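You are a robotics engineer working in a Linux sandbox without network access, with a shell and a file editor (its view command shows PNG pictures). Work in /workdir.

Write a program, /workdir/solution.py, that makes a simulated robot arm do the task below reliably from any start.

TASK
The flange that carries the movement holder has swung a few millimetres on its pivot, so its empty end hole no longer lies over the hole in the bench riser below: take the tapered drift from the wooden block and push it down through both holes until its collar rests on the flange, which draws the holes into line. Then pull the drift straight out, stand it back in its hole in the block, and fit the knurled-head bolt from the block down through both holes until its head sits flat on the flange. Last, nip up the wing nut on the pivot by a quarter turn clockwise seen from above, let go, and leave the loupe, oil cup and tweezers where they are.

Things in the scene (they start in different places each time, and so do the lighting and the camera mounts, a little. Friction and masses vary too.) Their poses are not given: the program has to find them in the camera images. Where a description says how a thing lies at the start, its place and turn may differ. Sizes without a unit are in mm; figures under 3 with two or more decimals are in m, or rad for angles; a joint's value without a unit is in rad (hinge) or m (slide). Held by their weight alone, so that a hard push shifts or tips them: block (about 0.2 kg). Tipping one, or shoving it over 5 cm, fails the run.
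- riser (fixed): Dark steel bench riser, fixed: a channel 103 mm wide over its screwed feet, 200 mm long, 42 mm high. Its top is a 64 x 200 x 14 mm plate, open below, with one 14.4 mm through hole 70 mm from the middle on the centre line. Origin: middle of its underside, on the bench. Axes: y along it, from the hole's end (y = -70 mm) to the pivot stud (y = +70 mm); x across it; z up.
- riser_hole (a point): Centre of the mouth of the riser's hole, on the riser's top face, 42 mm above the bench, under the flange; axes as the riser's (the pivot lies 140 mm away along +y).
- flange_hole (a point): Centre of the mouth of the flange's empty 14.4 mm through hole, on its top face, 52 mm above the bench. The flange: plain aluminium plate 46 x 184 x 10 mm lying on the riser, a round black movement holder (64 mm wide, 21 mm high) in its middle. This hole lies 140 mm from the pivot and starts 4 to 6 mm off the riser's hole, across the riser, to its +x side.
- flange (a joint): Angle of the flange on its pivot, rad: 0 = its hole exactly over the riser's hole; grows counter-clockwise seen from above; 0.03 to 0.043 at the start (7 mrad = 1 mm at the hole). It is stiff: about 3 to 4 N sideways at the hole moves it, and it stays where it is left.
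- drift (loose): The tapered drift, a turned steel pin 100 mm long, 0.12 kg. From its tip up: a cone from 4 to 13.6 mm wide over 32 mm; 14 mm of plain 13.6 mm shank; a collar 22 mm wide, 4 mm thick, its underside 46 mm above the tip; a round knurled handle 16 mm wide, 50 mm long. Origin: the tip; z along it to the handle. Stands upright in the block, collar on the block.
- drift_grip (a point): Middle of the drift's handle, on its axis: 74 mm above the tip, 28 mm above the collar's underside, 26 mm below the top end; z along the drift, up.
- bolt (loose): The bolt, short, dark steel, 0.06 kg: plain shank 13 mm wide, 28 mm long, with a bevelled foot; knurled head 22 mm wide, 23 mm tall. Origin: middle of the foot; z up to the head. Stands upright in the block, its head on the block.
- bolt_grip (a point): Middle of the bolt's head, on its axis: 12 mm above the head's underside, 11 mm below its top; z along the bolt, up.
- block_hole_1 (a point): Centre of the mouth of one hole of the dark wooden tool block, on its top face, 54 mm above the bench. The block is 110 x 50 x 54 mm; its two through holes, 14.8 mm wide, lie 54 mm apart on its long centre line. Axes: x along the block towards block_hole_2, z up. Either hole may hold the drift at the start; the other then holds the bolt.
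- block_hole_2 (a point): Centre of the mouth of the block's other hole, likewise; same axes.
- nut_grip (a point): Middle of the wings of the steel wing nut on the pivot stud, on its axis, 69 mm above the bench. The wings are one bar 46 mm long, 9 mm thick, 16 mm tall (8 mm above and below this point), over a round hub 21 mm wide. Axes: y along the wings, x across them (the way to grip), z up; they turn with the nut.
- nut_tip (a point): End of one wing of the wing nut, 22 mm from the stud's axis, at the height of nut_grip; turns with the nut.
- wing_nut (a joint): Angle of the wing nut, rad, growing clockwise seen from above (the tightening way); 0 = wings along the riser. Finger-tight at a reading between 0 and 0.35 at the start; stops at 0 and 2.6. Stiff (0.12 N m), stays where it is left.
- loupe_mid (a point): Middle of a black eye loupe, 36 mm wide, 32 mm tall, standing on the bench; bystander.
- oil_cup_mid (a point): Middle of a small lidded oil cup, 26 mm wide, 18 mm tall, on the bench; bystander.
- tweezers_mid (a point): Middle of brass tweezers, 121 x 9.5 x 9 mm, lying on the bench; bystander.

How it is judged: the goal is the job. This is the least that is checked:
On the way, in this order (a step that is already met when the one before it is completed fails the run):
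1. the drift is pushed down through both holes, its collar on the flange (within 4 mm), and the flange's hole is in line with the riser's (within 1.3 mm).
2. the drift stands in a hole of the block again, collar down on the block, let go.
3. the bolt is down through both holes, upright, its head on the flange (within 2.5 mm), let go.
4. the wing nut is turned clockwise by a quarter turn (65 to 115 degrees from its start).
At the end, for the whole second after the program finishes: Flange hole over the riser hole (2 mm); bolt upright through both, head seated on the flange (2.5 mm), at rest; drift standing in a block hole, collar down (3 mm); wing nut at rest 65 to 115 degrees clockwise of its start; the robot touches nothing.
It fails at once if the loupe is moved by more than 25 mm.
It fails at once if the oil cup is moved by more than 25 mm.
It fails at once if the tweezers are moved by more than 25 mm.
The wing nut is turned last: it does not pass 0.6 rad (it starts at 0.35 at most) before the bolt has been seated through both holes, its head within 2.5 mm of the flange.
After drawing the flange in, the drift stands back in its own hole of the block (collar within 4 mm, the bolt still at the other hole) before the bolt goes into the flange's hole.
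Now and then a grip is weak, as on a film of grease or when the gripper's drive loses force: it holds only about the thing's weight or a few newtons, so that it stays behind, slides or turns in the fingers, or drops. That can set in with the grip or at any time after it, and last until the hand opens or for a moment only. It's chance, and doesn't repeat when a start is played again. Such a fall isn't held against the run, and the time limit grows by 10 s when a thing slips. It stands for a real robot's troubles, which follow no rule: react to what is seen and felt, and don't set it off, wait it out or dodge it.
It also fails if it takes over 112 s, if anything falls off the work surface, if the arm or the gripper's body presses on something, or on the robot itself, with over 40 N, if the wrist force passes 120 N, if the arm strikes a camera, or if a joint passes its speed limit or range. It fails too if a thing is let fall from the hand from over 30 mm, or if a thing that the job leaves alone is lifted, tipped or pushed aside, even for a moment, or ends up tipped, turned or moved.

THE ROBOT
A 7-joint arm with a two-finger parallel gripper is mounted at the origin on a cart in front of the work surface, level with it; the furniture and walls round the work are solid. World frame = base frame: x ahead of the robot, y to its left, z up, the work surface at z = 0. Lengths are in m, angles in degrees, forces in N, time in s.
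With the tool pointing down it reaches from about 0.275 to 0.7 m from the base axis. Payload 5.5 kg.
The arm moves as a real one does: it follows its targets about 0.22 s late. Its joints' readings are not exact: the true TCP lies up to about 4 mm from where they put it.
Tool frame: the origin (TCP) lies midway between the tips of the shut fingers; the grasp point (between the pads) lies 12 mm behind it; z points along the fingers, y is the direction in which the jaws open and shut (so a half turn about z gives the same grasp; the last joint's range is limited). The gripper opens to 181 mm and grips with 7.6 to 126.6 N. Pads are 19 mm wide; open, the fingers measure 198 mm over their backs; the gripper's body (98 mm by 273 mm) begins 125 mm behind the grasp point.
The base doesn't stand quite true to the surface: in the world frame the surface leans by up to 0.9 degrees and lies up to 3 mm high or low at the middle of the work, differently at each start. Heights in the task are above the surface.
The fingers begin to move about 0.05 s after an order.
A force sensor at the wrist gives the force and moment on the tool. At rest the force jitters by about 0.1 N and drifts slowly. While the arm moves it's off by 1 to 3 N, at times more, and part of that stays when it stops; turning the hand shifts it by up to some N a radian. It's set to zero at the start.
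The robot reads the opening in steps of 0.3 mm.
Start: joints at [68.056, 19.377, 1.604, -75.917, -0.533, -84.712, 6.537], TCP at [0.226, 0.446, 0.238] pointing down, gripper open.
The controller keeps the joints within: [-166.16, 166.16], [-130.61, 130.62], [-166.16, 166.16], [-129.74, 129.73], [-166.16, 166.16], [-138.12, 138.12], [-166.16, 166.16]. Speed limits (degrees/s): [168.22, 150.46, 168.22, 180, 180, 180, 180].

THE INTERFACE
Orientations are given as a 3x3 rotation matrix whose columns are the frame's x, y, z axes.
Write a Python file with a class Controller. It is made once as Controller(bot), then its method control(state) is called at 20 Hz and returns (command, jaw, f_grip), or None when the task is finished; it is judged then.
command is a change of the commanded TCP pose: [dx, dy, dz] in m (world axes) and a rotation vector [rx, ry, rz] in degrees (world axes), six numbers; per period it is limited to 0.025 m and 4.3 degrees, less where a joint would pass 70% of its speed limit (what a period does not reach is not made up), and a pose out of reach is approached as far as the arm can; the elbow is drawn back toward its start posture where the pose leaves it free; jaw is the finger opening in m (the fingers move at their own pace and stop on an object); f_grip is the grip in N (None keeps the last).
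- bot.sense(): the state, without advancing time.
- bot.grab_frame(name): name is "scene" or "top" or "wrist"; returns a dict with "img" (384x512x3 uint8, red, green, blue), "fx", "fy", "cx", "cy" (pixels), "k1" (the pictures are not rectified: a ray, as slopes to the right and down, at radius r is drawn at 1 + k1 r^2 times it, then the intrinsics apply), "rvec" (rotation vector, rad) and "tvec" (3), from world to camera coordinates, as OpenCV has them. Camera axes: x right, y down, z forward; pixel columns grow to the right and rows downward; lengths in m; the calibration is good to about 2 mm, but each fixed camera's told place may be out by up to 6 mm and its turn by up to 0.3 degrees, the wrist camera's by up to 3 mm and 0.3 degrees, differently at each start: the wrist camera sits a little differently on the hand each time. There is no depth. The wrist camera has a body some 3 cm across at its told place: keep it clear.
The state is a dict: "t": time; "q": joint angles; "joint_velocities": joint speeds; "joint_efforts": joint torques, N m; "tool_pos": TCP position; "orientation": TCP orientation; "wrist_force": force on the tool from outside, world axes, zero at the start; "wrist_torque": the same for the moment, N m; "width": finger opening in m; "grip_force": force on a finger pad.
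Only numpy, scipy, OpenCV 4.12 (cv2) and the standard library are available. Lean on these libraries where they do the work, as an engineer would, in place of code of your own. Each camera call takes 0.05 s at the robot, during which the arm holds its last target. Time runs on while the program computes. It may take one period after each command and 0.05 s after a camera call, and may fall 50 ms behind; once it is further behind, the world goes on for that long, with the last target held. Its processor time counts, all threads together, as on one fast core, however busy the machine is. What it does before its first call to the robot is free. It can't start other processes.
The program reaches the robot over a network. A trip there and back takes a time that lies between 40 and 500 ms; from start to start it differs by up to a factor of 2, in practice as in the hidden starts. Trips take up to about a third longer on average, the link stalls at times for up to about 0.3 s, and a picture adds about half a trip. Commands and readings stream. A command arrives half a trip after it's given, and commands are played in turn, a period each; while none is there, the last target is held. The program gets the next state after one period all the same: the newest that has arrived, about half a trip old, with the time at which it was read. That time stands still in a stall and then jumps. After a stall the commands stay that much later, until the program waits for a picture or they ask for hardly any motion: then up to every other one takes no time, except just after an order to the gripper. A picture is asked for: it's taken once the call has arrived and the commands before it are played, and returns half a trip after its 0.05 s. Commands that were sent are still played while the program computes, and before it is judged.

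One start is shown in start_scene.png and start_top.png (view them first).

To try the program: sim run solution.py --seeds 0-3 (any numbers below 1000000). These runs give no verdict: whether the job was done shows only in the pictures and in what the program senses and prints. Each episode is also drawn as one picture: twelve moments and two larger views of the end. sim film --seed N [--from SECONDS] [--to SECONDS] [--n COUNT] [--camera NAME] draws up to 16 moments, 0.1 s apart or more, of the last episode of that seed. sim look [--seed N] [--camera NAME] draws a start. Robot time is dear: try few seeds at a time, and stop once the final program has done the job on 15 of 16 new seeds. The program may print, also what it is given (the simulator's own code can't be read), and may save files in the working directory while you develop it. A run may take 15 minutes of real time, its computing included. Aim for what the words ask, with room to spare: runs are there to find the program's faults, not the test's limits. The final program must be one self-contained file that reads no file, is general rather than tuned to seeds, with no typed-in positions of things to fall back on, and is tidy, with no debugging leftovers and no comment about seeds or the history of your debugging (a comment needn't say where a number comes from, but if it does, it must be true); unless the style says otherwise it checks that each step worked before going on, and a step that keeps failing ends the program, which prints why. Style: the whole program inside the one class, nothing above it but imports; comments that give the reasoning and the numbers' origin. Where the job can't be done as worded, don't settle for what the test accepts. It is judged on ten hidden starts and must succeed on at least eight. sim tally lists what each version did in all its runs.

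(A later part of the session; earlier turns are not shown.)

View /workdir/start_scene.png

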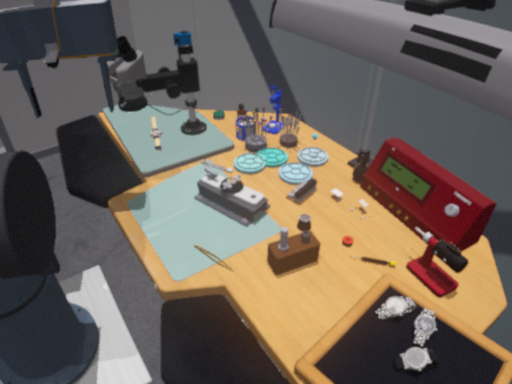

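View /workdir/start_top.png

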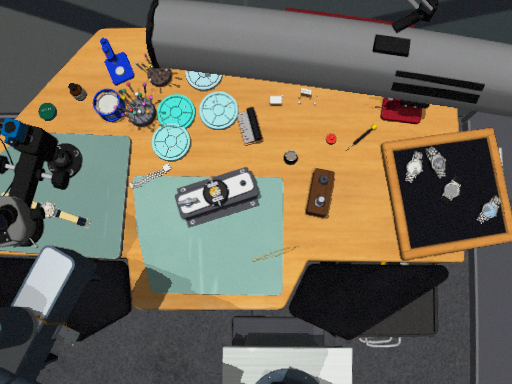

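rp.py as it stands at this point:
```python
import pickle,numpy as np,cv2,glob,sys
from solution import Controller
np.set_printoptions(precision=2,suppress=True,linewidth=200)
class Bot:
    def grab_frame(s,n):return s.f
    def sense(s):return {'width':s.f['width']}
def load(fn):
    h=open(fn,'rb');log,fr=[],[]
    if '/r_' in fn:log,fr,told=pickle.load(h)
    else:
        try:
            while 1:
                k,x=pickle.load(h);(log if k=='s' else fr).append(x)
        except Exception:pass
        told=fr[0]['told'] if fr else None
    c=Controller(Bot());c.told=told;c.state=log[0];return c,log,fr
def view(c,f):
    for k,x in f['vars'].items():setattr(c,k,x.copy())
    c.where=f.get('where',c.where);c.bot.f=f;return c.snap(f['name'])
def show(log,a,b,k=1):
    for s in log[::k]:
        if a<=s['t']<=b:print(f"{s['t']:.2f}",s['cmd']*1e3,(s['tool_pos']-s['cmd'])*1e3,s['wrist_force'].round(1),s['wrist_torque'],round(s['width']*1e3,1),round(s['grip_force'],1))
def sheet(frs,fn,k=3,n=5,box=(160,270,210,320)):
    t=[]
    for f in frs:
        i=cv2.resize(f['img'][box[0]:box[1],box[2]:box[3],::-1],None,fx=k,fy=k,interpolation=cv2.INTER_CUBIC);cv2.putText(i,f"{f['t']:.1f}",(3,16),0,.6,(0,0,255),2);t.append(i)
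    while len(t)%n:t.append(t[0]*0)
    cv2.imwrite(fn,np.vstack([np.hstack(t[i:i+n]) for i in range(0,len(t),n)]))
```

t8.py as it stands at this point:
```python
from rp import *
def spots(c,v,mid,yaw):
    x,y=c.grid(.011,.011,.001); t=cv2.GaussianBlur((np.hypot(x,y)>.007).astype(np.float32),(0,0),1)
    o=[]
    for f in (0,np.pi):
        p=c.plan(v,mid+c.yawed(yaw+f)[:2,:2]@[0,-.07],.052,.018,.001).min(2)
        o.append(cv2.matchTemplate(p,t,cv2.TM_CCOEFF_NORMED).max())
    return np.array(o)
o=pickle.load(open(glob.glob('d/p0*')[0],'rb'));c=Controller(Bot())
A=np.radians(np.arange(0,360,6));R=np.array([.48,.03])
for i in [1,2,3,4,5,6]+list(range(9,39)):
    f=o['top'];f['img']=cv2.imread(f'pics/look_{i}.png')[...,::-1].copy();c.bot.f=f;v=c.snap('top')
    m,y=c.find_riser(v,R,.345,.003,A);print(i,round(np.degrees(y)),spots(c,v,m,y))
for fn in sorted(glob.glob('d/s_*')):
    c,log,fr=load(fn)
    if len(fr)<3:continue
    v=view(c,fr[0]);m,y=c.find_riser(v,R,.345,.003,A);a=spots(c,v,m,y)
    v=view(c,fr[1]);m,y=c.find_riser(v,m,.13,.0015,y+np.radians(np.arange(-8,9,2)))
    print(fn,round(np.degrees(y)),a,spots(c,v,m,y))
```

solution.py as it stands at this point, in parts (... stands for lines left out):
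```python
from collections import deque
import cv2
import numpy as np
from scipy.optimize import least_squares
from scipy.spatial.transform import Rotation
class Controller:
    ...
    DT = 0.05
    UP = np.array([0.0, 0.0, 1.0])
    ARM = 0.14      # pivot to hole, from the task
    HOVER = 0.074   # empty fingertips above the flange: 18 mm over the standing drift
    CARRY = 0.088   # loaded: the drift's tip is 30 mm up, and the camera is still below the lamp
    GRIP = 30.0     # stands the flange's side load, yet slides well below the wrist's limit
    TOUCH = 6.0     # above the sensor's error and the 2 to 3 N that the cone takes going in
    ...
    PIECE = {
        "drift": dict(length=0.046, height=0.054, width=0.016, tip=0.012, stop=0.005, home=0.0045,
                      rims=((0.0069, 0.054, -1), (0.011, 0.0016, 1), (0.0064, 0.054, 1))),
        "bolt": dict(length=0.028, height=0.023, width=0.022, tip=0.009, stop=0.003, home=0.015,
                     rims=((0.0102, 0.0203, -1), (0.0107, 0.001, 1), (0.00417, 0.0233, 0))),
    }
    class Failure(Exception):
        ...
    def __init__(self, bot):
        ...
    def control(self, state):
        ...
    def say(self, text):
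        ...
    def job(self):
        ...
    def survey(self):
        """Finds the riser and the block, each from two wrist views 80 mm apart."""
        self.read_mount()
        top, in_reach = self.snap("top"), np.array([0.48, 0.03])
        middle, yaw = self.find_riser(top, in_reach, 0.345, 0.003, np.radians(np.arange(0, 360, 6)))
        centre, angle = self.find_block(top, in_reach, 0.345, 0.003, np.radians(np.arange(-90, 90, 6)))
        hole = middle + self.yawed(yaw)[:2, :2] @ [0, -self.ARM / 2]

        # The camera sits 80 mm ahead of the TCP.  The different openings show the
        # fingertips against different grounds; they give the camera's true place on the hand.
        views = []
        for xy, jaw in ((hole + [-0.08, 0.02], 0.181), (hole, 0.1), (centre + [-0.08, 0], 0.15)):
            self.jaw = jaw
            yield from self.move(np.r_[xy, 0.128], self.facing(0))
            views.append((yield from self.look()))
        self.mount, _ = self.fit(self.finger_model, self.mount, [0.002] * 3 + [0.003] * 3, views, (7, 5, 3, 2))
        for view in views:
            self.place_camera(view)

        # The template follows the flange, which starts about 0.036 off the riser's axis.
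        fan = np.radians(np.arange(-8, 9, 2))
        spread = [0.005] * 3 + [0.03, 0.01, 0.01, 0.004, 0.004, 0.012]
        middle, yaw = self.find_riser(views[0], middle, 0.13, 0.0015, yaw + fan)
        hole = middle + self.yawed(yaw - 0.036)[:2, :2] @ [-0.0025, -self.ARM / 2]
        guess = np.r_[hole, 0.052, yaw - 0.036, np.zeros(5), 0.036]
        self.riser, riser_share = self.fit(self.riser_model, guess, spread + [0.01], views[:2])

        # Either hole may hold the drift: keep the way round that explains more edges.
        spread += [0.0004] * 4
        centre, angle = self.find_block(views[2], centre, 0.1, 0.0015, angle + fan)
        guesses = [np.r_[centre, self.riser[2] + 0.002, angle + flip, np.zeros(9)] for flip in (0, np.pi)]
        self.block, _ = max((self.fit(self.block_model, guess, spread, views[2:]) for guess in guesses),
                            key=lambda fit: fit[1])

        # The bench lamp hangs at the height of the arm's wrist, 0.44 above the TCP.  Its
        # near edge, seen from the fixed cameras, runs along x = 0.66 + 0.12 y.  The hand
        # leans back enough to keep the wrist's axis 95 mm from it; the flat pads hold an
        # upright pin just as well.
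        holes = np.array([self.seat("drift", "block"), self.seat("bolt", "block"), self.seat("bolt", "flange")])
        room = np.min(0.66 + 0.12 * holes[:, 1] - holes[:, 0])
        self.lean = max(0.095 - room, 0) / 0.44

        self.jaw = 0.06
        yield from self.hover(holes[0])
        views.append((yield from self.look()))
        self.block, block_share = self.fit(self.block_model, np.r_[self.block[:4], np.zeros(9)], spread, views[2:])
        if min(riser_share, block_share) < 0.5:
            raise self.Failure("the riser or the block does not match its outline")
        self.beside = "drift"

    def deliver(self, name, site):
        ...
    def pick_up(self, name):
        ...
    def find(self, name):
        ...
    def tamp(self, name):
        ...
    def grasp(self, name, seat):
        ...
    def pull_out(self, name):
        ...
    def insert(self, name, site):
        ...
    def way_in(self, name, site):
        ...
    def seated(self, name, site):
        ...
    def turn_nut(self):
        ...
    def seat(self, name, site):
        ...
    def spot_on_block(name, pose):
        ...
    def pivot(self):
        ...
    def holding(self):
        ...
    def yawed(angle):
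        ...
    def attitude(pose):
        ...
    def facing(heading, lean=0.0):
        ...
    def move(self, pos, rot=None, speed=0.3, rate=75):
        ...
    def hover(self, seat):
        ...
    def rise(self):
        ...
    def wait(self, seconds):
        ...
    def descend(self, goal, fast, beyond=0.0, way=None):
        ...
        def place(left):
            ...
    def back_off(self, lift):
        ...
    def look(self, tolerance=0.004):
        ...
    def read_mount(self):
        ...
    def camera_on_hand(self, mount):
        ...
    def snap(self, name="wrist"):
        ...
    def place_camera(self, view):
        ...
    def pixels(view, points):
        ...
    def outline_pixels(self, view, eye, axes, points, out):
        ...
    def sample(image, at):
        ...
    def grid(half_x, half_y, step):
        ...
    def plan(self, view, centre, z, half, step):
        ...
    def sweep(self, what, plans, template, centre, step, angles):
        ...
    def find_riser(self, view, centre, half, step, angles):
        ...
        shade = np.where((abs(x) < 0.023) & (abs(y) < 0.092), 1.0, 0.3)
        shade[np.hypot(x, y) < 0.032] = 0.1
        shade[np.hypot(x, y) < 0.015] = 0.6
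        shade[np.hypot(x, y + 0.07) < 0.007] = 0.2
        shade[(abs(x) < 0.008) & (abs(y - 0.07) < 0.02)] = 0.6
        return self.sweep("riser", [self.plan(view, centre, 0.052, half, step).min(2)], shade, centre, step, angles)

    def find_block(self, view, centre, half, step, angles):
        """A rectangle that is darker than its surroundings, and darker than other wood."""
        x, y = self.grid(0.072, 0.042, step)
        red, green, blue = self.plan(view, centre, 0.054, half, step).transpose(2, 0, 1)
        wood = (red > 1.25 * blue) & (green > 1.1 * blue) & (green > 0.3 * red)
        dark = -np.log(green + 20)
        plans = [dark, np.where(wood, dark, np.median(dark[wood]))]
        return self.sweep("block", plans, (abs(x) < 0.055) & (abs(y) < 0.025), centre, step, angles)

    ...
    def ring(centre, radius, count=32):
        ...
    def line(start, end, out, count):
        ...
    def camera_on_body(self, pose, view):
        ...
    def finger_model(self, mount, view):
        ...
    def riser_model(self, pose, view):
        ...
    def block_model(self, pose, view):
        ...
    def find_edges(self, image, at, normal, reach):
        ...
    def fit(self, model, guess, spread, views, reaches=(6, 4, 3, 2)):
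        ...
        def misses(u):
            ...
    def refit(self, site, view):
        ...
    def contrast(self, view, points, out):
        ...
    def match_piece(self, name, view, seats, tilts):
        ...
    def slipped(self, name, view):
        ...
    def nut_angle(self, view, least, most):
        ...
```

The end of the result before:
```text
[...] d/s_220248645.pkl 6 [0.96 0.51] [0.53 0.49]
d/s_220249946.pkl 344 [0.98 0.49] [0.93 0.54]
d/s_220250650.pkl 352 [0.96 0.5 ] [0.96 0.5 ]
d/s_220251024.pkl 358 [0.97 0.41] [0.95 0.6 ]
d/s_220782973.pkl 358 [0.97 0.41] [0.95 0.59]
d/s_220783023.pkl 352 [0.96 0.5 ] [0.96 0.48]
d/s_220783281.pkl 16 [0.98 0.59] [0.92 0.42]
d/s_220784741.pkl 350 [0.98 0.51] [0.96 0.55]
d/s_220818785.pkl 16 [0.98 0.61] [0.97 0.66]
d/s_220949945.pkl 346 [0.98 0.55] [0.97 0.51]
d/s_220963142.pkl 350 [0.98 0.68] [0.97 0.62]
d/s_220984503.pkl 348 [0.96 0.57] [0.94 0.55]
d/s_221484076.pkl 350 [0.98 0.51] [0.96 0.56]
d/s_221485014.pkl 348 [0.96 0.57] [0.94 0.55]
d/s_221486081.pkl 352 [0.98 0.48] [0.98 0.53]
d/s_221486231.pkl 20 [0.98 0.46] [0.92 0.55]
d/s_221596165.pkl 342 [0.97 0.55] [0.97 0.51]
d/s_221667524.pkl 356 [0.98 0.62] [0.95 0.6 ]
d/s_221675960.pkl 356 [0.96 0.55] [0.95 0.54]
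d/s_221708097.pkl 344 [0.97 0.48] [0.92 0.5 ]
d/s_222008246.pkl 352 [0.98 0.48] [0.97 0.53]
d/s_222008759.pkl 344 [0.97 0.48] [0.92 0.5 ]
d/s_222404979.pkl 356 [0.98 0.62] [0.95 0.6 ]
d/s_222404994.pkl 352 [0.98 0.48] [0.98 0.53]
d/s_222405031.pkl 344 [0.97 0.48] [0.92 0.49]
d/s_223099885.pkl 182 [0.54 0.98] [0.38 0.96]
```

```bash
cd /workdir && cat > t9.py <<'E'
from rp import *
c,log,fr=load('d/s_220248645.pkl')
A=np.radians(np.arange(0,360,6));R=np.array([.48,.03])
v=view(c,fr[0]);m,y=c.find_riser(v,R,.345,.003,A);print(m,y)
v=view(c,fr[1]);m,y=c.find_riser(v,m,.13,.0015,y+np.radians(np.arange(-8,9,2)));print(m*1e3,y,[ (f['t'],f['vars'].get('riser',np.zeros(3))[:4]*1e3) for f in fr[:7]])
cv2.imwrite('m.png',np.hstack([fr[0]['img'],fr[1]['img'],cv2.resize(c.plan(v,m,.052,.13,.001).astype(np.uint8),(384,384))])[...,::-1])
E
python t9.py
```

View /workdir/m.png

```text
[0.52 0.13] 0.10471975511965978
[517.23 134.97] 0.10471975511965978 [(0.0, array([0., 0., 0.])), (4.15, array([0., 0., 0.])), (5.7, array([0., 0., 0.])), (7.6333, array([0., 0., 0.])), (9.45, array([518.01,  64.58,  47.08,  70.95])), (15.825, array([518.01,  64.58,  47.08,  70.95])), (17.8333, array([518.01,  64.58,  47.08,  70.95]))]
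```

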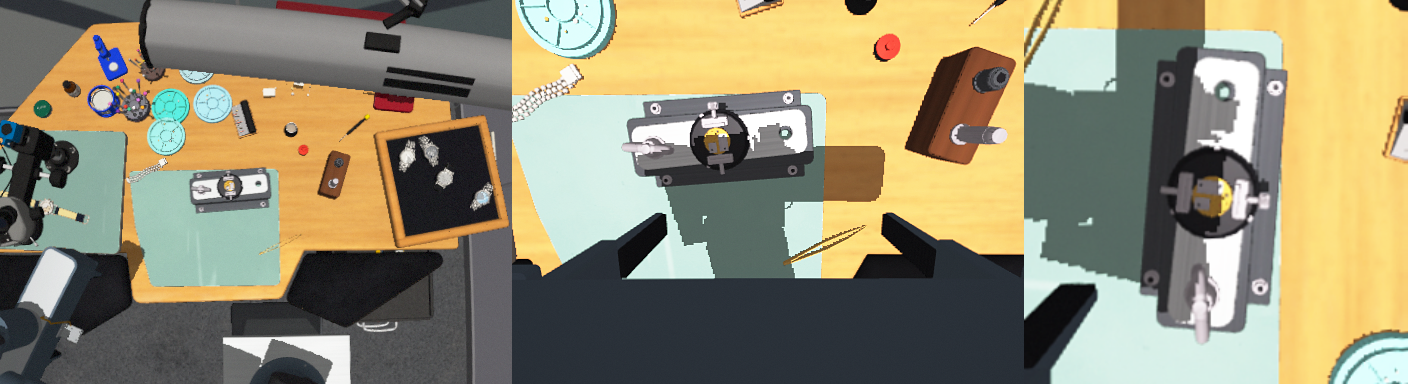

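```bash
cd /workdir && python - <<'E'
s=open('solution.py').read()
s=s.replace("""self.find_riser(top, in_reach, 0.345, 0.003, np.radians(np.arange(0, 360, 6)))
""","""self.find_riser(top, in_reach, 0.345, 0.003, np.radians(np.arange(0, 360, 6)))
        # A shadow over half the flange can turn that match end for end: the hole decides.
        yaw = max((yaw, yaw - np.pi), key=lambda yaw: self.hole_score(top, self.hole_end(middle, yaw)))
""")
s=s.replace("""        hole = middle + self.yawed(yaw)[:2, :2] @ [0, -self.ARM / 2]
""","""        hole = self.hole_end(middle, yaw)
""")
s=s.replace("""spread + [0.01], views[:2])
""","""spread + [0.01], views[:2])
        if not 0.018 < self.riser[9] < 0.055:  # the task's 0.03 to 0.043, and the fit's error
            raise self.Failure("the flange is not seen to lie as the task describes")
""")
s=s.replace('''    def find_block(self, view''','''    def hole_end(self, middle, yaw):
        return middle + self.yawed(yaw)[:2, :2] @ [0, -self.ARM / 2]

    def hole_score(self, view, centre):
        """Best match of a dark 14 mm spot near there: from above, 0.95 at the hole, 0.7 at most at the nut."""
        x, y = self.grid(0.011, 0.011, 0.001)
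        spot = cv2.GaussianBlur((np.hypot(x, y) > 0.007).astype(np.float32), (0, 0), 1)
        return cv2.matchTemplate(self.plan(view, centre, 0.052, 0.018, 0.001).min(2), spot, cv2.TM_CCOEFF_NORMED).max()

    def find_block(self, view''')
open('solution.py','w').write(s)
E
cat > t9.py <<'E'
from rp import *
for fn in sorted(glob.glob('d/s_*')):
    c,log,fr=load(fn)
    if len(fr)>4 and 'riser' in fr[4]['vars']: print(round(fr[4]['vars']['riser'][9],3),end=' ')
E
python t9.py; grep -n "zero = " solution.py; sim run solution.py --seeds 106
```

```text
0.031 0.039 0.031 0.044 0.044 0.031 0.042 0.041 0.038 0.042 0.036 0.034 0.035 0.032 0.038 0.039 0.039 0.034 0.043 0.032 0.043 0.039 0.032 0.043 0.008 335:        zero = (self.riser[3] + 0.75 * np.pi) % np.pi - 0.25 * np.pi
seed 106: ran (63.28 s, 1.44 s of it while the program computed)
  peaks (forces smoothed over 0.04 s; joint_speed as a share of its limit): {'wrist_N': 29.26, 'joint_speed': 0.3}
  printed:
     22.8 s  drift seated in the flange
     27.4 s  drift out again, holes 0.1 mm apart
     34.7 s  drift seated in the block
     49.8 s  bolt seated in the flange
     61.2 s  wing nut turned by 87 degrees
     61.2 s  done
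seed 106 drawn, picture: /workdir/pics/film_43_106.png
1 run
```

```bash
cd /workdir && time (for s in $(seq 200 259); do sim look --seed $s --camera top; done) > looks.txt 2>&1; tail -8 looks.txt
```

```text
picture: /workdir/pics/look_95.png
picture: /workdir/pics/look_96.png
picture: /workdir/pics/look_97.png
picture: /workdir/pics/look_98.png

real	3m42.722s
user	0m1.762s
sys	0m0.399s
```

```bash
cd /workdir && cat > t8.py <<'E'
from rp import *
o=pickle.load(open(glob.glob('d/p0*')[0],'rb'));c=Controller(Bot())
A=np.radians(np.arange(0,360,6));R=np.array([.48,.03]);T=[]
for i in range(39,99):
    f=o['top'];f['img']=cv2.imread(f'pics/look_{i}.png')[...,::-1].copy();c.bot.f=f;v=c.snap('top')
    m,y=c.find_riser(v,R,.345,.003,A);s=[c.hole_score(v,c.hole_end(m,a)) for a in (y,y-np.pi)]
    b,a=c.find_block(v,R,.345,.003,np.radians(np.arange(-90,90,6)))
    print(i+161,m,round(np.degrees(y)),np.array(s),b,round(np.degrees(a)))
    p=c.plan(v,b,.054,.07,.001).astype(np.uint8).copy()
    cv2.polylines(p,[np.int32(70+np.array([(55,25),(55,-25),(-55,-25),(-55,25)])@c.yawed(a)[:2,:2].T)],True,(0,255,0),1);T.append(p)
cv2.imwrite('m.png',np.vstack([np.hstack(T[i:i+10]) for i in range(0,60,10)])[...,::-1])
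E
python t8.py
```

View /workdir/m.png

```text
200 [0.44 0.15] 342 [0.96 0.49] [ 0.48 -0.12] -12
201 [0.44 0.16] 6 [0.97 0.52] [ 0.44 -0.07] 18
202 [0.41 0.21] 12 [0.99 0.53] [ 0.46 -0.02] 18
203 [0.45 0.21] 348 [0.95 0.6 ] [ 0.53 -0.13] 18
204 [0.5  0.17] 348 [0.98 0.52] [ 0.47 -0.14] 12
205 [0.42 0.17] 348 [0.97 0.6 ] [ 0.47 -0.16] 18
206 [0.51 0.13] 354 [0.98 0.58] [ 0.49 -0.06] 18
207 [0.42 0.13] 6 [0.98 0.67] [ 0.44 -0.07] 24
208 [0.48 0.22] 0 [0.98 0.52] [ 0.56 -0.05] -18
209 [0.36 0.22] 354 [0.97 0.54] [ 0.42 -0.18] 12
210 [0.52 0.13] 6 [0.97 0.55] [ 0.55 -0.09] 6
211 [0.46 0.21] 6 [0.96 0.63] [ 0.48 -0.12] 6
212 [0.47 0.1 ] 12 [0.98 0.51] [ 0.43 -0.19] 24
213 [0.49 0.01] 354 [0.97 0.45] [ 0.47 -0.15] -24
214 [0.43 0.1 ] 18 [0.98 0.45] [ 0.41 -0.21] 12
215 [0.54 0.13] 18 [0.99 0.53] [ 0.49 -0.13] -12
216 [0.54 0.08] 6 [0.98 0.58] [ 0.51 -0.08] -24
217 [0.48 0.19] 6 [0.97 0.53] [ 0.52 -0.08] -24
218 [0.48 0.1 ] 6 [0.98 0.63] [ 0.42 -0.18] -6
219 [0.52 0.11] 24 [0.98 0.6 ] [ 0.49 -0.07] -12
220 [0.46 0.15] 24 [0.99 0.58] [ 0.52 -0.12] -18
221 [0.53 0.16] 12 [0.98 0.57] [ 0.46 -0.06] 6
222 [0.37 0.23] 18 [0.97 0.56] [ 0.48 -0.09] 0
223 [0.49 0.09] 354 [0.98 0.59] [ 0.49 -0.18] 12
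224 [0.52 0.12] 342 [0.99 0.55] [ 0.5  -0.08] -18
225 [0.48 0.15] 348 [0.97 0.49] [ 0.46 -0.09] 18
226 [0.42 0.11] 18 [0.97 0.44] [ 0.45 -0.13] 6
227 [0.43 0.24] 354 [0.98 0.56] [ 0.51 -0.14] -12
228 [0.54 0.13] 348 [0.98 0.62] [ 0.55 -0.06] 18
229 [0.44 0.2 ] 354 [0.97 0.53] [ 0.41 -0.14] 12
230 [0.39 0.22] 24 [0.97 0.5 ] [ 0.48 -0.06] 18
231 [0.46 0.16] 0 [0.98 0.51] [ 0.42 -0.16] -12
232 [0.49 0.14] 348 [0.97 0.56] [ 0.47 -0.06] -18
233 [0.46 0.11] 0 [0.98 0.5 ] [ 0.47 -0.14] 0
234 [0.43 0.2 ] 354 [0.98 0.52] [ 0.43 -0.17] 6
235 [0.42 0.18] 342 [0.97 0.53] [ 0.52 -0.11] 12
236 [0.44 0.13] 12 [0.97 0.54] [ 0.51 -0.1 ] 18
237 [0.5  0.08] 12 [0.98 0.63] [ 0.49 -0.12] 0
238 [0.4  0.23] 6 [0.98 0.55] [ 0.51 -0.09] -6
239 [0.45 0.13] 354 [0.98 0.57] [ 0.43 -0.11] 6
240 [0.46 0.13] 0 [0.96 0.49] [ 0.51 -0.07] -6
241 [0.45 0.13] 0 [0.97 0.63] [ 0.45 -0.14] -18
242 [0.44 0.15] 348 [0.97 0.55] [ 0.47 -0.19] 12
243 [0.46 0.21] 18 [0.98 0.63] [ 0.46 -0.06] 6
244 [0.42 0.17] 6 [0.99 0.52] [ 0.52 -0.11] 6
245 [0.42 0.18] 342 [0.98 0.51] [ 0.45 -0.15] -12
246 [0.41 0.17] 12 [0.98 0.57] [ 0.45 -0.08] -18
247 [0.52 0.11] 6 [0.98 0.59] [ 0.39 -0.16] -6
248 [0.42 0.2 ] 12 [0.98 0.68] [ 0.45 -0.08] -6
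249 [0.43 0.21] 342 [0.98 0.4 ] [ 0.52 -0.06] 12
250 [0.42 0.21] 348 [0.95 0.49] [ 0.55 -0.07] -18
251 [0.42 0.17] 354 [0.98 0.5 ] [ 0.41 -0.17] -6
252 [0.43 0.19] 6 [0.96 0.54] [ 0.48 -0.1 ] 0
253 [0.48 0.12] 12 [0.98 0.56] [ 0.54 -0.11] 6
254 [0.46 0.08] 348 [0.99 0.64] [ 0.45 -0.1 ] -24
255 [0.51 0.1 ] 6 [0.98 0.6 ] [ 0.42 -0.16] 6
256 [0.46 0.26] 0 [0.97 0.52] [ 0.56 -0.01] 18
257 [0.45 0.18] 24 [0.98 0.66] [ 0.52 -0.09] -18
258 [0.46 0.21] 162 [0.52 0.96] [ 0.52 -0.05] 18
259 [0.52 0.05] 12 [0.98 0.53] [ 0.43 -0.17] -24
```

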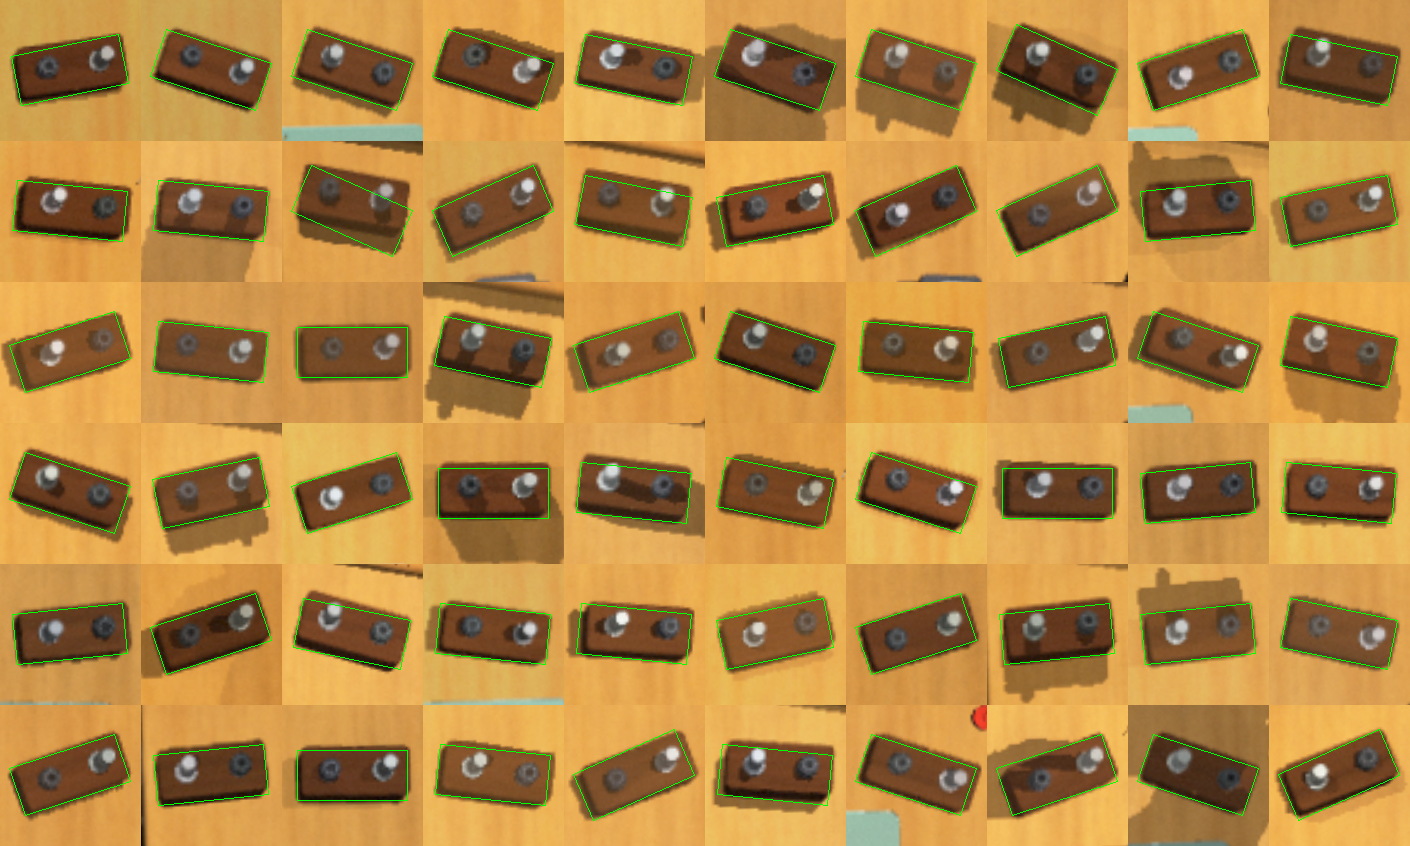

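```bash
cd /workdir && python - <<'E'
s=open('solution.py').read()
s=s.replace("""        fan = np.radians(np.arange(-8, 9, 2))
""","")
s=s.replace("0.13, 0.0015, yaw + fan)","0.13, 0.0015, yaw + np.radians(np.arange(-8, 9, 2)))")
s=s.replace("""        # Either hole may hold the drift: keep the way round that explains more edges.
        spread += [0.0004] * 4
        centre, angle = self.find_block(views[2], centre, 0.1, 0.0015, angle + fan)
""","""        # The block's own shadow can skew the top camera's angle, hence the wider search.
        centre, angle = self.find_block(views[2], centre, 0.1, 0.0015, angle + np.radians(np.arange(-20, 21, 2)))
        # Either hole may hold the drift: keep the way round that explains more edges.
        spread += [0.0004] * 4
""")
open('solution.py','w').write(s)
E
grep -n fan solution.py
cat > t9.py <<'E'
from rp import *
for fn in sorted(glob.glob('d/s_*')):
    c,log,fr=load(fn)
    if len(fr)<5:continue
    v=view(c,fr[0]);b,a=c.find_block(v,np.array([.48,.03]),.345,.003,np.radians(np.arange(-90,90,6)))
    v=view(c,fr[3]);r=[np.hstack(c.find_block(v,b,.1,.0015,a+np.radians(np.arange(-n,n+1,2)))) for n in (8,20)]
    print(abs(r[0]-r[1]).max().round(4),end=' ')
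E
python t9.py; sim run solution.py --seeds 212,258,300,301
```

```text
0.0 0.0 0.0 0.0 0.0 0.0 0.0 0.0 0.0 0.0 0.0 0.0 0.0 0.0 0.0 0.0 0.0 0.0 0.0 0.0 0.0 0.0 0.0 0.0 0.0 seed 212: ran (80.38 s, 2.1 s of it while the program computed)
  peaks (forces smoothed over 0.04 s; joint_speed as a share of its limit): {'wrist_N': 33.18, 'joint_speed': 0.31}
  printed:
     26.6 s  drift seated in the flange
     30.5 s  poor grip: the drift goes back into the flange to be gripped afresh
     43.0 s  drift out again, holes 0.5 mm apart
     50.7 s  drift seated in the block
     66.3 s  bolt seated in the flange
     78.4 s  wing nut turned by 88 degrees
     78.4 s  done
seed 258: ran (62.88 s, 1.84 s of it while the program computed)
  peaks (forces smoothed over 0.04 s; joint_speed as a share of its limit): {'wrist_N': 44.47, 'joint_speed': 0.3}
  printed:
     22.5 s  drift seated in the flange
     27.1 s  drift out again, holes 0.4 mm apart
     34.7 s  drift seated in the block
     50.1 s  bolt seated in the flange
     60.8 s  wing nut turned by 90 degrees
     60.8 s  done
seed 300: ran (63.61 s, 1.82 s of it while the program computed)
  peaks (forces smoothed over 0.04 s; joint_speed as a share of its limit): {'wrist_N': 29.57, 'joint_speed': 0.3}
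  printed:
     23.1 s  drift seated in the flange
     27.7 s  drift out again, holes 0.5 mm apart
     34.7 s  drift seated in the block
     50.3 s  bolt seated in the flange
     61.6 s  wing nut turned by 89 degrees
     61.6 s  done
seed 301: ran (102.34 s, 2.08 s of it while the program computed)
  peaks (forces smoothed over 0.04 s; joint_speed as a share of its limit): {'wrist_N': 52.61, 'joint_speed': 0.32}
  printed:
     18.4 s  the drift has moved in the fingers
     26.0 s  drift seated in the flange
     30.8 s  drift out again, holes 1.6 mm apart
     37.1 s  drift seated in the flange
     41.8 s  drift out again, holes 0.8 mm apart
     49.5 s  drift seated in the block
     58.3 s  poor grip: the bolt goes back into the block to be gripped afresh
     70.5 s  the bolt has moved in the fingers
     70.5 s  poor grip: the bolt goes back into the block to be gripped afresh
     88.0 s  bolt seated in the flange
    100.4 s  wing nut turned by 88 degrees
    100.4 s  done
seed 212 drawn, picture: /workdir/pics/film_47_212.png
seed 258 drawn, picture: /workdir/pics/film_47_258.png
seed 300 drawn, picture: /workdir/pics/film_47_300.png
seed 301 drawn, picture: /workdir/pics/film_47_301.png
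4 run
```

```bash
cd /workdir && sim run solution.py --seeds 302-305
```

View /workdir/pics/film_47_301.png

```text
seed 302: ran (65.18 s, 2.13 s of it while the program computed)
  peaks (forces smoothed over 0.04 s; joint_speed as a share of its limit): {'wrist_N': 31.56, 'joint_speed': 0.3}
  printed:
     23.4 s  drift seated in the flange
     28.0 s  drift out again, holes 0.8 mm apart
     35.8 s  drift seated in the block
     51.8 s  bolt seated in the flange
     63.3 s  wing nut turned by 87 degrees
     63.3 s  done
seed 303: ran (77.19 s, 2.08 s of it while the program computed)
  peaks (forces smoothed over 0.04 s; joint_speed as a share of its limit): {'wrist_N': 35.87, 'joint_speed': 0.3}
  printed:
     23.2 s  drift seated in the flange
     27.9 s  poor grip: the drift goes back into the flange to be gripped afresh
     40.9 s  drift out again, holes 0.2 mm apart
     48.2 s  drift seated in the block
     64.1 s  bolt seated in the flange
     75.2 s  wing nut turned by 86 degrees
     75.2 s  done
seed 304: ran (66.97 s, 1.99 s of it while the program computed)
  peaks (forces smoothed over 0.04 s; joint_speed as a share of its limit): {'wrist_N': 30.93, 'joint_speed': 0.3}
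  printed:
     25.4 s  drift seated in the flange
     30.0 s  drift out again, holes 0.2 mm apart
     37.5 s  drift seated in the block
     53.4 s  bolt seated in the flange
     64.9 s  wing nut turned by 92 degrees
     64.9 s  done
seed 305: ran (82.18 s, 2.22 s of it while the program computed)
  peaks (forces smoothed over 0.04 s; joint_speed as a share of its limit): {'wrist_N': 30.78, 'joint_speed': 0.3}
  printed:
     27.4 s  drift seated in the flange
     31.2 s  drift out again, holes 1.0 mm apart
     37.6 s  drift seated in the flange
     42.1 s  drift out again, holes 0.1 mm apart
     52.2 s  drift seated in the block
     68.1 s  bolt seated in the flange
     80.0 s  wing nut turned by 89 degrees
     80.0 s  done
seed 302 drawn, picture: /workdir/pics/film_51_302.png
seed 303 drawn, picture: /workdir/pics/film_51_303.png
seed 304 drawn, picture: /workdir/pics/film_51_304.png
seed 305 drawn, picture: /workdir/pics/film_51_305.png
4 run
```

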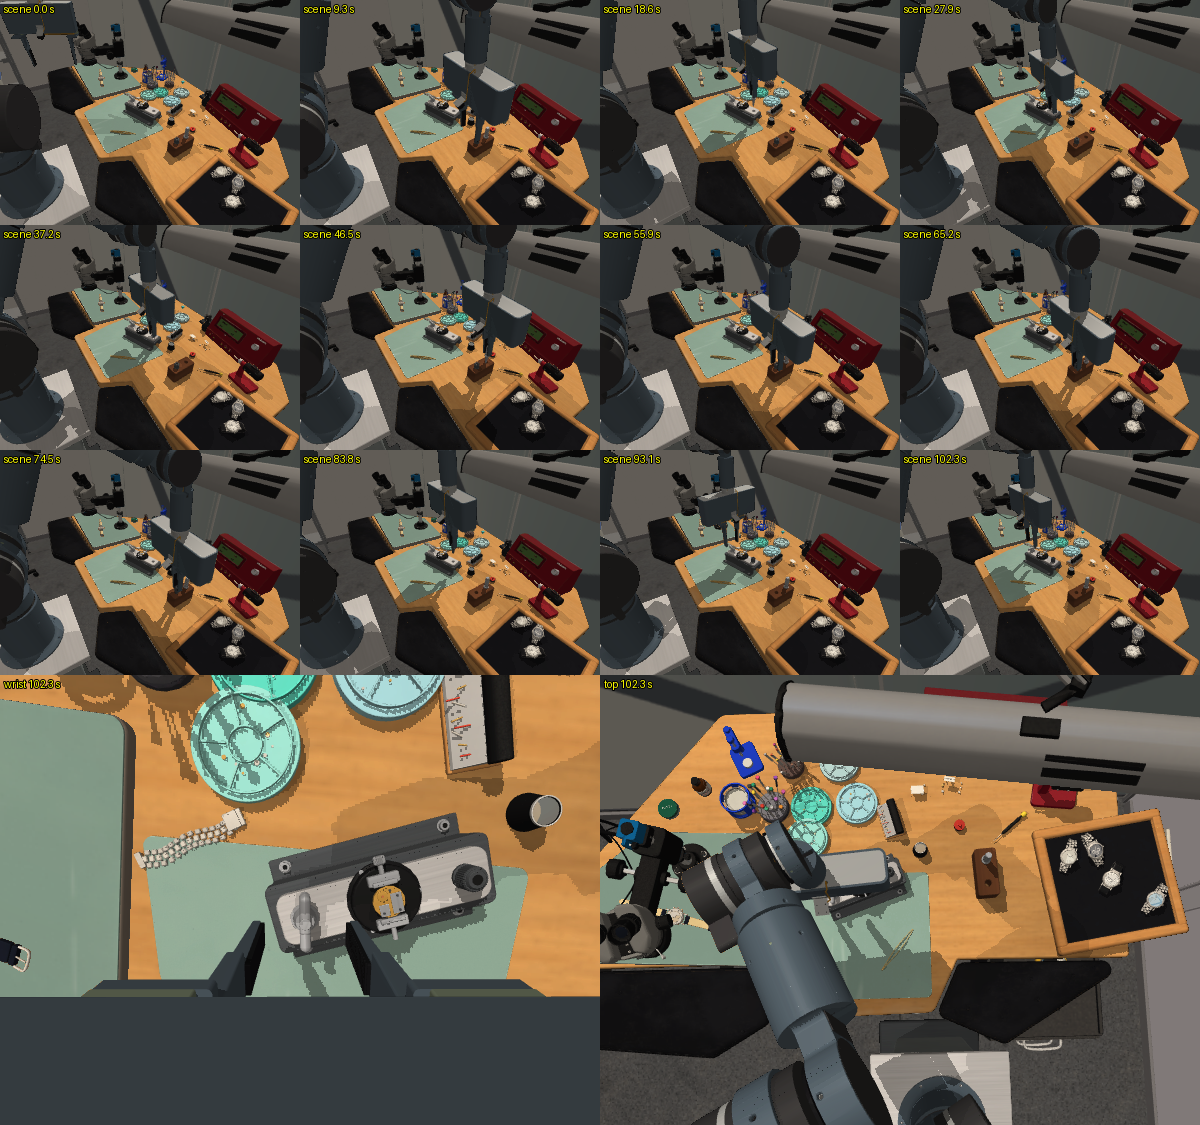

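```bash
cd /workdir && sim run solution.py --seeds 306-309
```

```text
seed 306: ran (68.02 s, 2.2 s of it while the program computed)
  peaks (forces smoothed over 0.04 s; joint_speed as a share of its limit): {'wrist_N': 29.97, 'joint_speed': 0.32}
  printed:
     25.3 s  drift seated in the flange
     30.0 s  drift out again, holes 0.6 mm apart
     37.8 s  drift seated in the block
     53.9 s  bolt seated in the flange
     66.1 s  wing nut turned by 89 degrees
     66.1 s  done
seed 307: ran (67.7 s, 1.87 s of it while the program computed)
  peaks (forces smoothed over 0.04 s; joint_speed as a share of its limit): {'wrist_N': 29.78, 'joint_speed': 0.32}
  printed:
     24.3 s  drift seated in the flange
     29.1 s  drift out again, holes 0.1 mm apart
     37.0 s  drift seated in the block
     53.1 s  bolt seated in the flange
     65.6 s  wing nut turned by 88 degrees
     65.6 s  done
seed 308: ran (67.81 s, 1.83 s of it while the program computed)
  peaks (forces smoothed over 0.04 s; joint_speed as a share of its limit): {'wrist_N': 32.04, 'joint_speed': 0.3}
  printed:
     24.3 s  drift seated in the flange
     29.0 s  drift out again, holes 0.6 mm apart
     37.1 s  drift seated in the block
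     53.9 s  bolt seated in the flange
     65.7 s  wing nut turned by 88 degrees
     65.7 s  done
seed 309: ran (63.04 s, 1.97 s of it while the program computed)
  peaks (forces smoothed over 0.04 s; joint_speed as a share of its limit): {'wrist_N': 66.67, 'joint_speed': 0.3}
  printed:
     23.1 s  drift seated in the flange
     27.7 s  drift out again, holes 0.7 mm apart
     34.8 s  drift seated in the block
     49.4 s  bolt seated in the flange
     61.1 s  wing nut turned by 89 degrees
     61.1 s  done
seed 306 drawn, picture: /workdir/pics/film_55_306.png
seed 307 drawn, picture: /workdir/pics/film_55_307.png
seed 308 drawn, picture: /workdir/pics/film_55_308.png
seed 309 drawn, picture: /workdir/pics/film_55_309.png
4 run
```

```bash
cd /workdir && sim run solution.py --seeds 310-313
```

```text
seed 310: ran (66.65 s, 1.93 s of it while the program computed)
  peaks (forces smoothed over 0.04 s; joint_speed as a share of its limit): {'wrist_N': 37.5, 'joint_speed': 0.3}
  printed:
     26.0 s  drift seated in the flange
     29.7 s  drift out again, holes 0.8 mm apart
     36.8 s  drift seated in the block
     52.7 s  bolt seated in the flange
     64.6 s  wing nut turned by 89 degrees
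     64.6 s  done
seed 311: ran (69.0 s, 1.76 s of it while the program computed)
  peaks (forces smoothed over 0.04 s; joint_speed as a share of its limit): {'wrist_N': 28.63, 'joint_speed': 0.31}
  printed:
     24.1 s  drift seated in the flange
     28.8 s  drift out again, holes 0.7 mm apart
     38.8 s  drift seated in the block
     54.7 s  bolt seated in the flange
     66.9 s  wing nut turned by 88 degrees
     66.9 s  done
seed 312: ran (87.76 s, 1.85 s of it while the program computed)
  peaks (forces smoothed over 0.04 s; joint_speed as a share of its limit): {'wrist_N': 32.84, 'joint_speed': 0.3}
  printed:
     17.5 s  poor grip: the drift goes back into the block to be gripped afresh
     29.2 s  the drift slid out of the fingers
     44.5 s  drift seated in the flange
     49.2 s  drift out again, holes 0.2 mm apart
     57.4 s  drift seated in the block
     74.4 s  bolt seated in the flange
     85.6 s  wing nut turned by 90 degrees
     85.6 s  done
seed 313: ran (67.19 s, 1.86 s of it while the program computed)
  peaks (forces smoothed over 0.04 s; joint_speed as a share of its limit): {'wrist_N': 29.09, 'joint_speed': 0.29}
  printed:
     23.1 s  drift seated in the flange
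     27.7 s  drift out again, holes 0.3 mm apart
     37.9 s  drift seated in the block
     53.9 s  bolt seated in the flange
     65.1 s  wing nut turned by 87 degrees
     65.1 s  done
seed 310 drawn, picture: /workdir/pics/film_59_310.png
seed 311 drawn, picture: /workdir/pics/film_59_311.png
seed 312 drawn, picture: /workdir/pics/film_59_312.png
seed 313 drawn, picture: /workdir/pics/film_59_313.png
4 run
```

```bash
cd /workdir && python - <<'E'
import cv2,glob,numpy as np
fs=[f for p in (47,51,55,59) for f in sorted(glob.glob(f'pics/film_{p}_*.png'))]
W=[];T=[]
for f in fs:
    i=cv2.imread(f);n=f.split('_')[-1][:-4]
    w=i[790:990,230:550].copy();t=i[810:1010,820:1140].copy()
    for x in (w,t):cv2.putText(x,n,(3,18),0,.7,(0,0,255),2)
    W.append(w);T.append(t)
for L,n in((W,'m0.png'),(T,'m1.png')):cv2.imwrite(n,cv2.resize(np.vstack([np.hstack(L[i:i+4]) for i in range(0,16,4)]),None,fx=1.2,fy=1.2,interpolation=cv2.INTER_CUBIC))
E
sim tally; awk 'length>120' solution.py; python -m pyflakes solution.py 2>&1 | head; sed -n 113,168p solution.py
```

View /workdir/m0.png

View /workdir/m1.png

```text
versions 1-5: 8 runs
version 6, dev.py: 4 runs, on seeds 3-6; peak wrist force 51 N, highest fall 0 mm, largest shift of a thing to be left alone 0 mm
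version 7, dev.py: 8 runs, on seeds 5-12; peak wrist force 42 N, highest fall 0 mm, largest shift of a thing to be left alone 0 mm
version 8, dev.py: 8 runs, on seeds 7,12-18; peak wrist force 47 N, highest fall 0 mm, largest shift of a thing to be left alone 0 mm
version 9, inj1.py: 1 runs, on seeds 18; peak wrist force 118 N, highest fall 38 mm, largest shift of a thing to be left alone 0 mm
version 10, inj0.py: 1 runs, on seeds 13; peak wrist force 62 N, highest fall 30 mm, largest shift of a thing to be left alone 0 mm
version 11, inj1.py: 1 runs, on seeds 18; peak wrist force 31 N, highest fall 27 mm, largest shift of a thing to be left alone 0 mm
version 12, inj2.py: 1 runs, on seeds 16; peak wrist force 31 N, highest fall 0 mm, largest shift of a thing to be left alone 0 mm
version 13, inj0.py: 1 runs, on seeds 13; peak wrist force 54 N, highest fall 30 mm, largest shift of a thing to be left alone 0 mm
version 14, solution.py: 8 runs, on seeds 100-107; peak wrist force 124 N, highest fall 37 mm, largest shift of a thing to be left alone 0 mm
version 15, surv.py: 1 runs, on seeds 106; peak wrist force 2 N, highest fall 0 mm, largest shift of a thing to be left alone 0 mm
version 16, solution.py: 1 runs, on seeds 106; peak wrist force 29 N, highest fall 0 mm, largest shift of a thing to be left alone 0 mm
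version 17, solution.py as it stands: 16 runs, on seeds 212,258,300-313; peak wrist force 67 N, highest fall 0 mm, largest shift of a thing to be left alone 0 mm
    def survey(self):
        """Finds the riser and the block, each from two wrist views 80 mm apart."""
        self.read_mount()
        top, in_reach = self.snap("top"), np.array([0.48, 0.03])
        middle, yaw = self.find_riser(top, in_reach, 0.345, 0.003, np.radians(np.arange(0, 360, 6)))
        # A shadow over half the flange can turn that match end for end: the hole decides.
        yaw = max((yaw, yaw - np.pi), key=lambda yaw: self.hole_score(top, self.hole_end(middle, yaw)))
        centre, angle = self.find_block(top, in_reach, 0.345, 0.003, np.radians(np.arange(-90, 90, 6)))
        hole = self.hole_end(middle, yaw)

        # The camera sits 80 mm ahead of the TCP.  The different openings show the
        # fingertips against different grounds; they give the camera's true place on the hand.
        views = []
        for xy, jaw in ((hole + [-0.08, 0.02], 0.181), (hole, 0.1), (centre + [-0.08, 0], 0.15)):
            self.jaw = jaw
            yield from self.move(np.r_[xy, 0.128], self.facing(0))
            views.append((yield from self.look()))
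        self.mount, _ = self.fit(self.finger_model, self.mount, [0.002] * 3 + [0.003] * 3, views, (7, 5, 3, 2))
        for view in views:
            self.place_camera(view)

        # The template follows the flange, which starts about 0.036 off the riser's axis.
        spread = [0.005] * 3 + [0.03, 0.01, 0.01, 0.004, 0.004, 0.012]
        middle, yaw = self.find_riser(views[0], middle, 0.13, 0.0015, yaw + np.radians(np.arange(-8, 9, 2)))
        hole = middle + self.yawed(yaw - 0.036)[:2, :2] @ [-0.0025, -self.ARM / 2]
        guess = np.r_[hole, 0.052, yaw - 0.036, np.zeros(5), 0.036]
        self.riser, riser_share = self.fit(self.riser_model, guess, spread + [0.01], views[:2])
        if not 0.018 < self.riser[9] < 0.055:  # the task's 0.03 to 0.043, and the fit's error
            raise self.Failure("the flange is not seen to lie as the task describes")

        # The block's own shadow can skew the top camera's angle, hence the wider search.
        centre, angle = self.find_block(views[2], centre, 0.1, 0.0015, angle + np.radians(np.arange(-20, 21, 2)))
        # Either hole may hold the drift: keep the way round that explains more edges.
        spread += [0.0004] * 4
        guesses = [np.r_[centre, self.riser[2] + 0.002, angle + flip, np.zeros(9)] for flip in (0, np.pi)]
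        self.block, _ = max((self.fit(self.block_model, guess, spread, views[2:]) for guess in guesses),
                            key=lambda fit: fit[1])

        # The bench lamp hangs at the height of the arm's wrist, 0.44 above the TCP.  Its
        # near edge, seen from the fixed cameras, runs along x = 0.66 + 0.12 y.  The hand
        # leans back enough to keep the wrist's axis 95 mm from it; the flat pads hold an
        # upright pin just as well.
        holes = np.array([self.seat("drift", "block"), self.seat("bolt", "block"), self.seat("bolt", "flange")])
        room = np.min(0.66 + 0.12 * holes[:, 1] - holes[:, 0])
        self.lean = max(0.095 - room, 0) / 0.44

        self.jaw = 0.06
        yield from self.hover(holes[0])
        views.append((yield from self.look()))
        self.block, block_share = self.fit(self.block_model, np.r_[self.block[:4], np.zeros(9)], spread, views[2:])
        if min(riser_share, block_share) < 0.5:
            raise self.Failure("the riser or the block does not match its outline")
        self.beside = "drift"

    def deliver(self, name, site):
        """Brings a piece from wherever it is to its seat at the site, and lets go of it."""
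```

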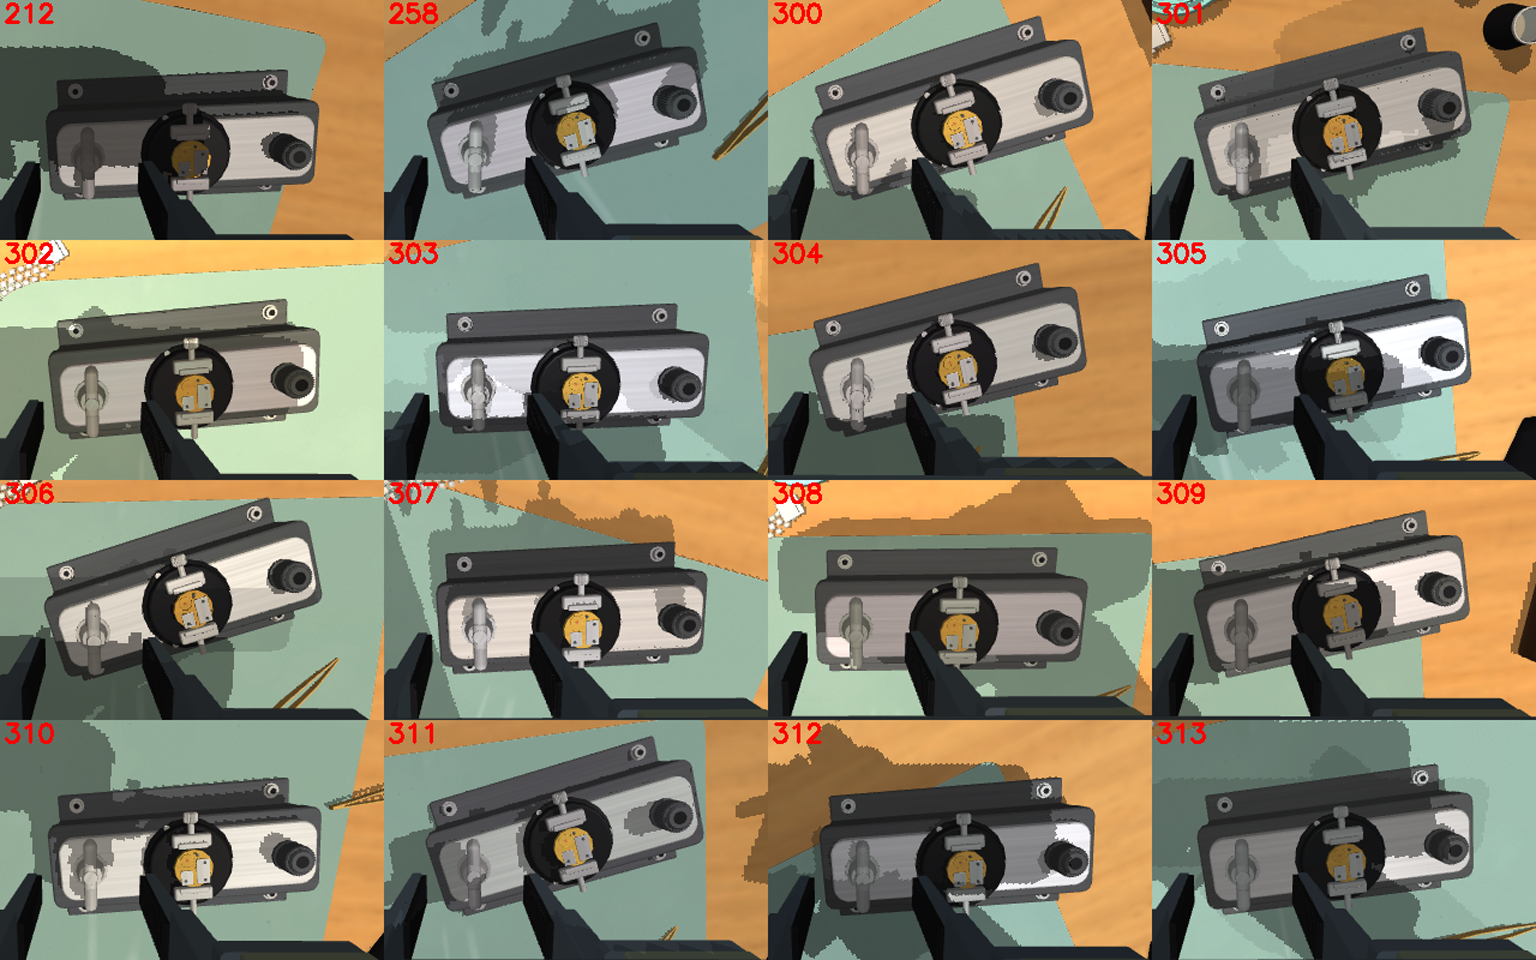

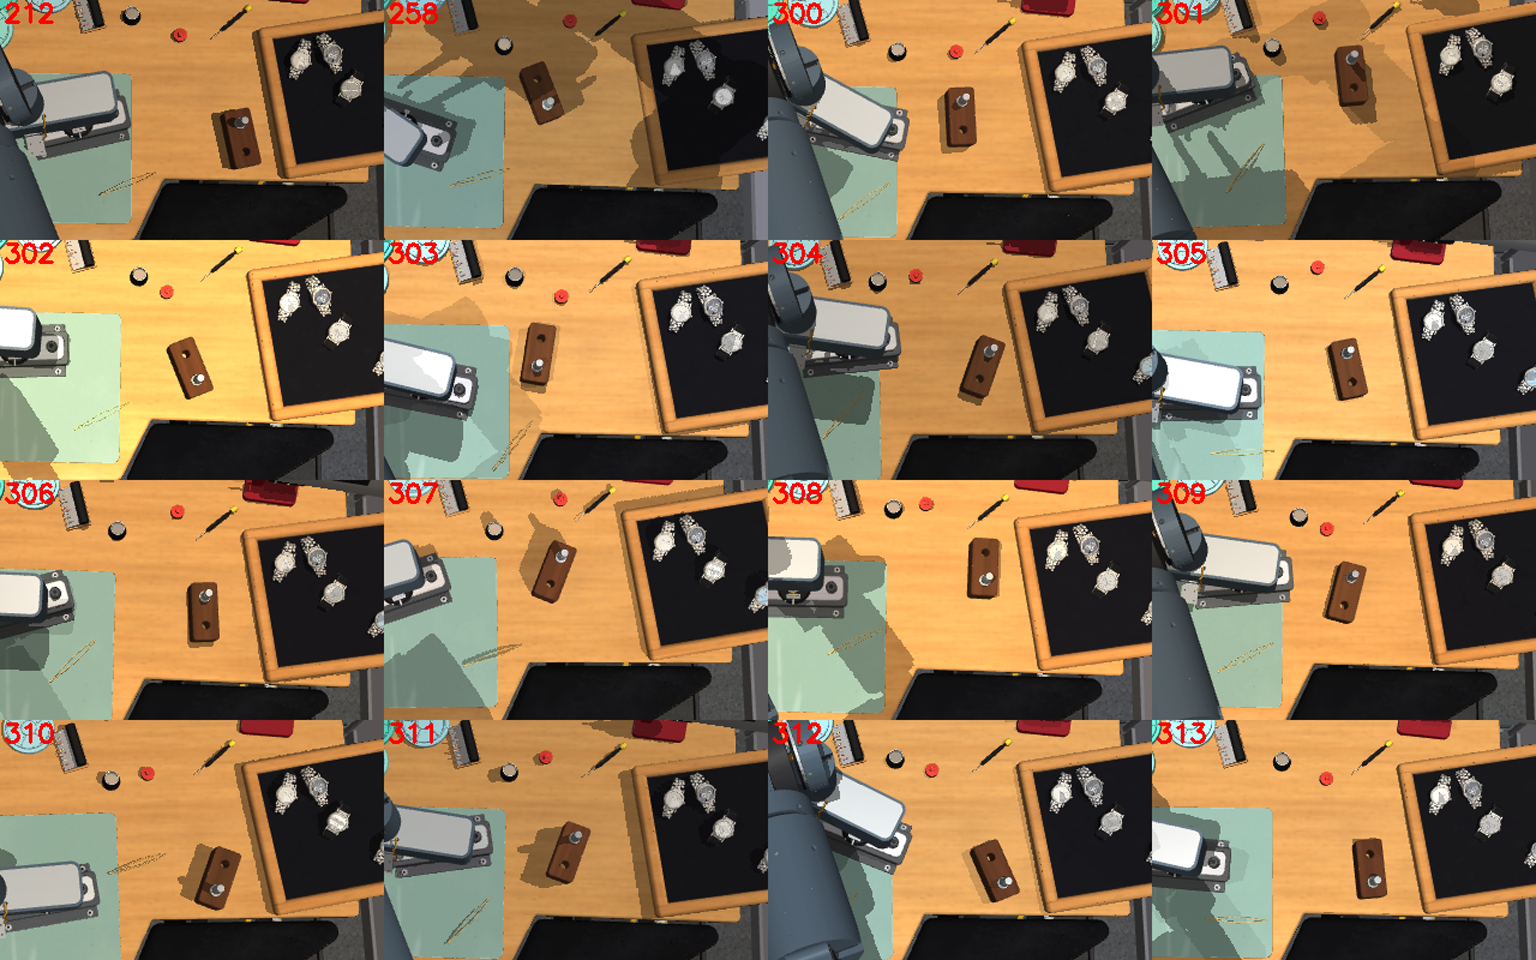

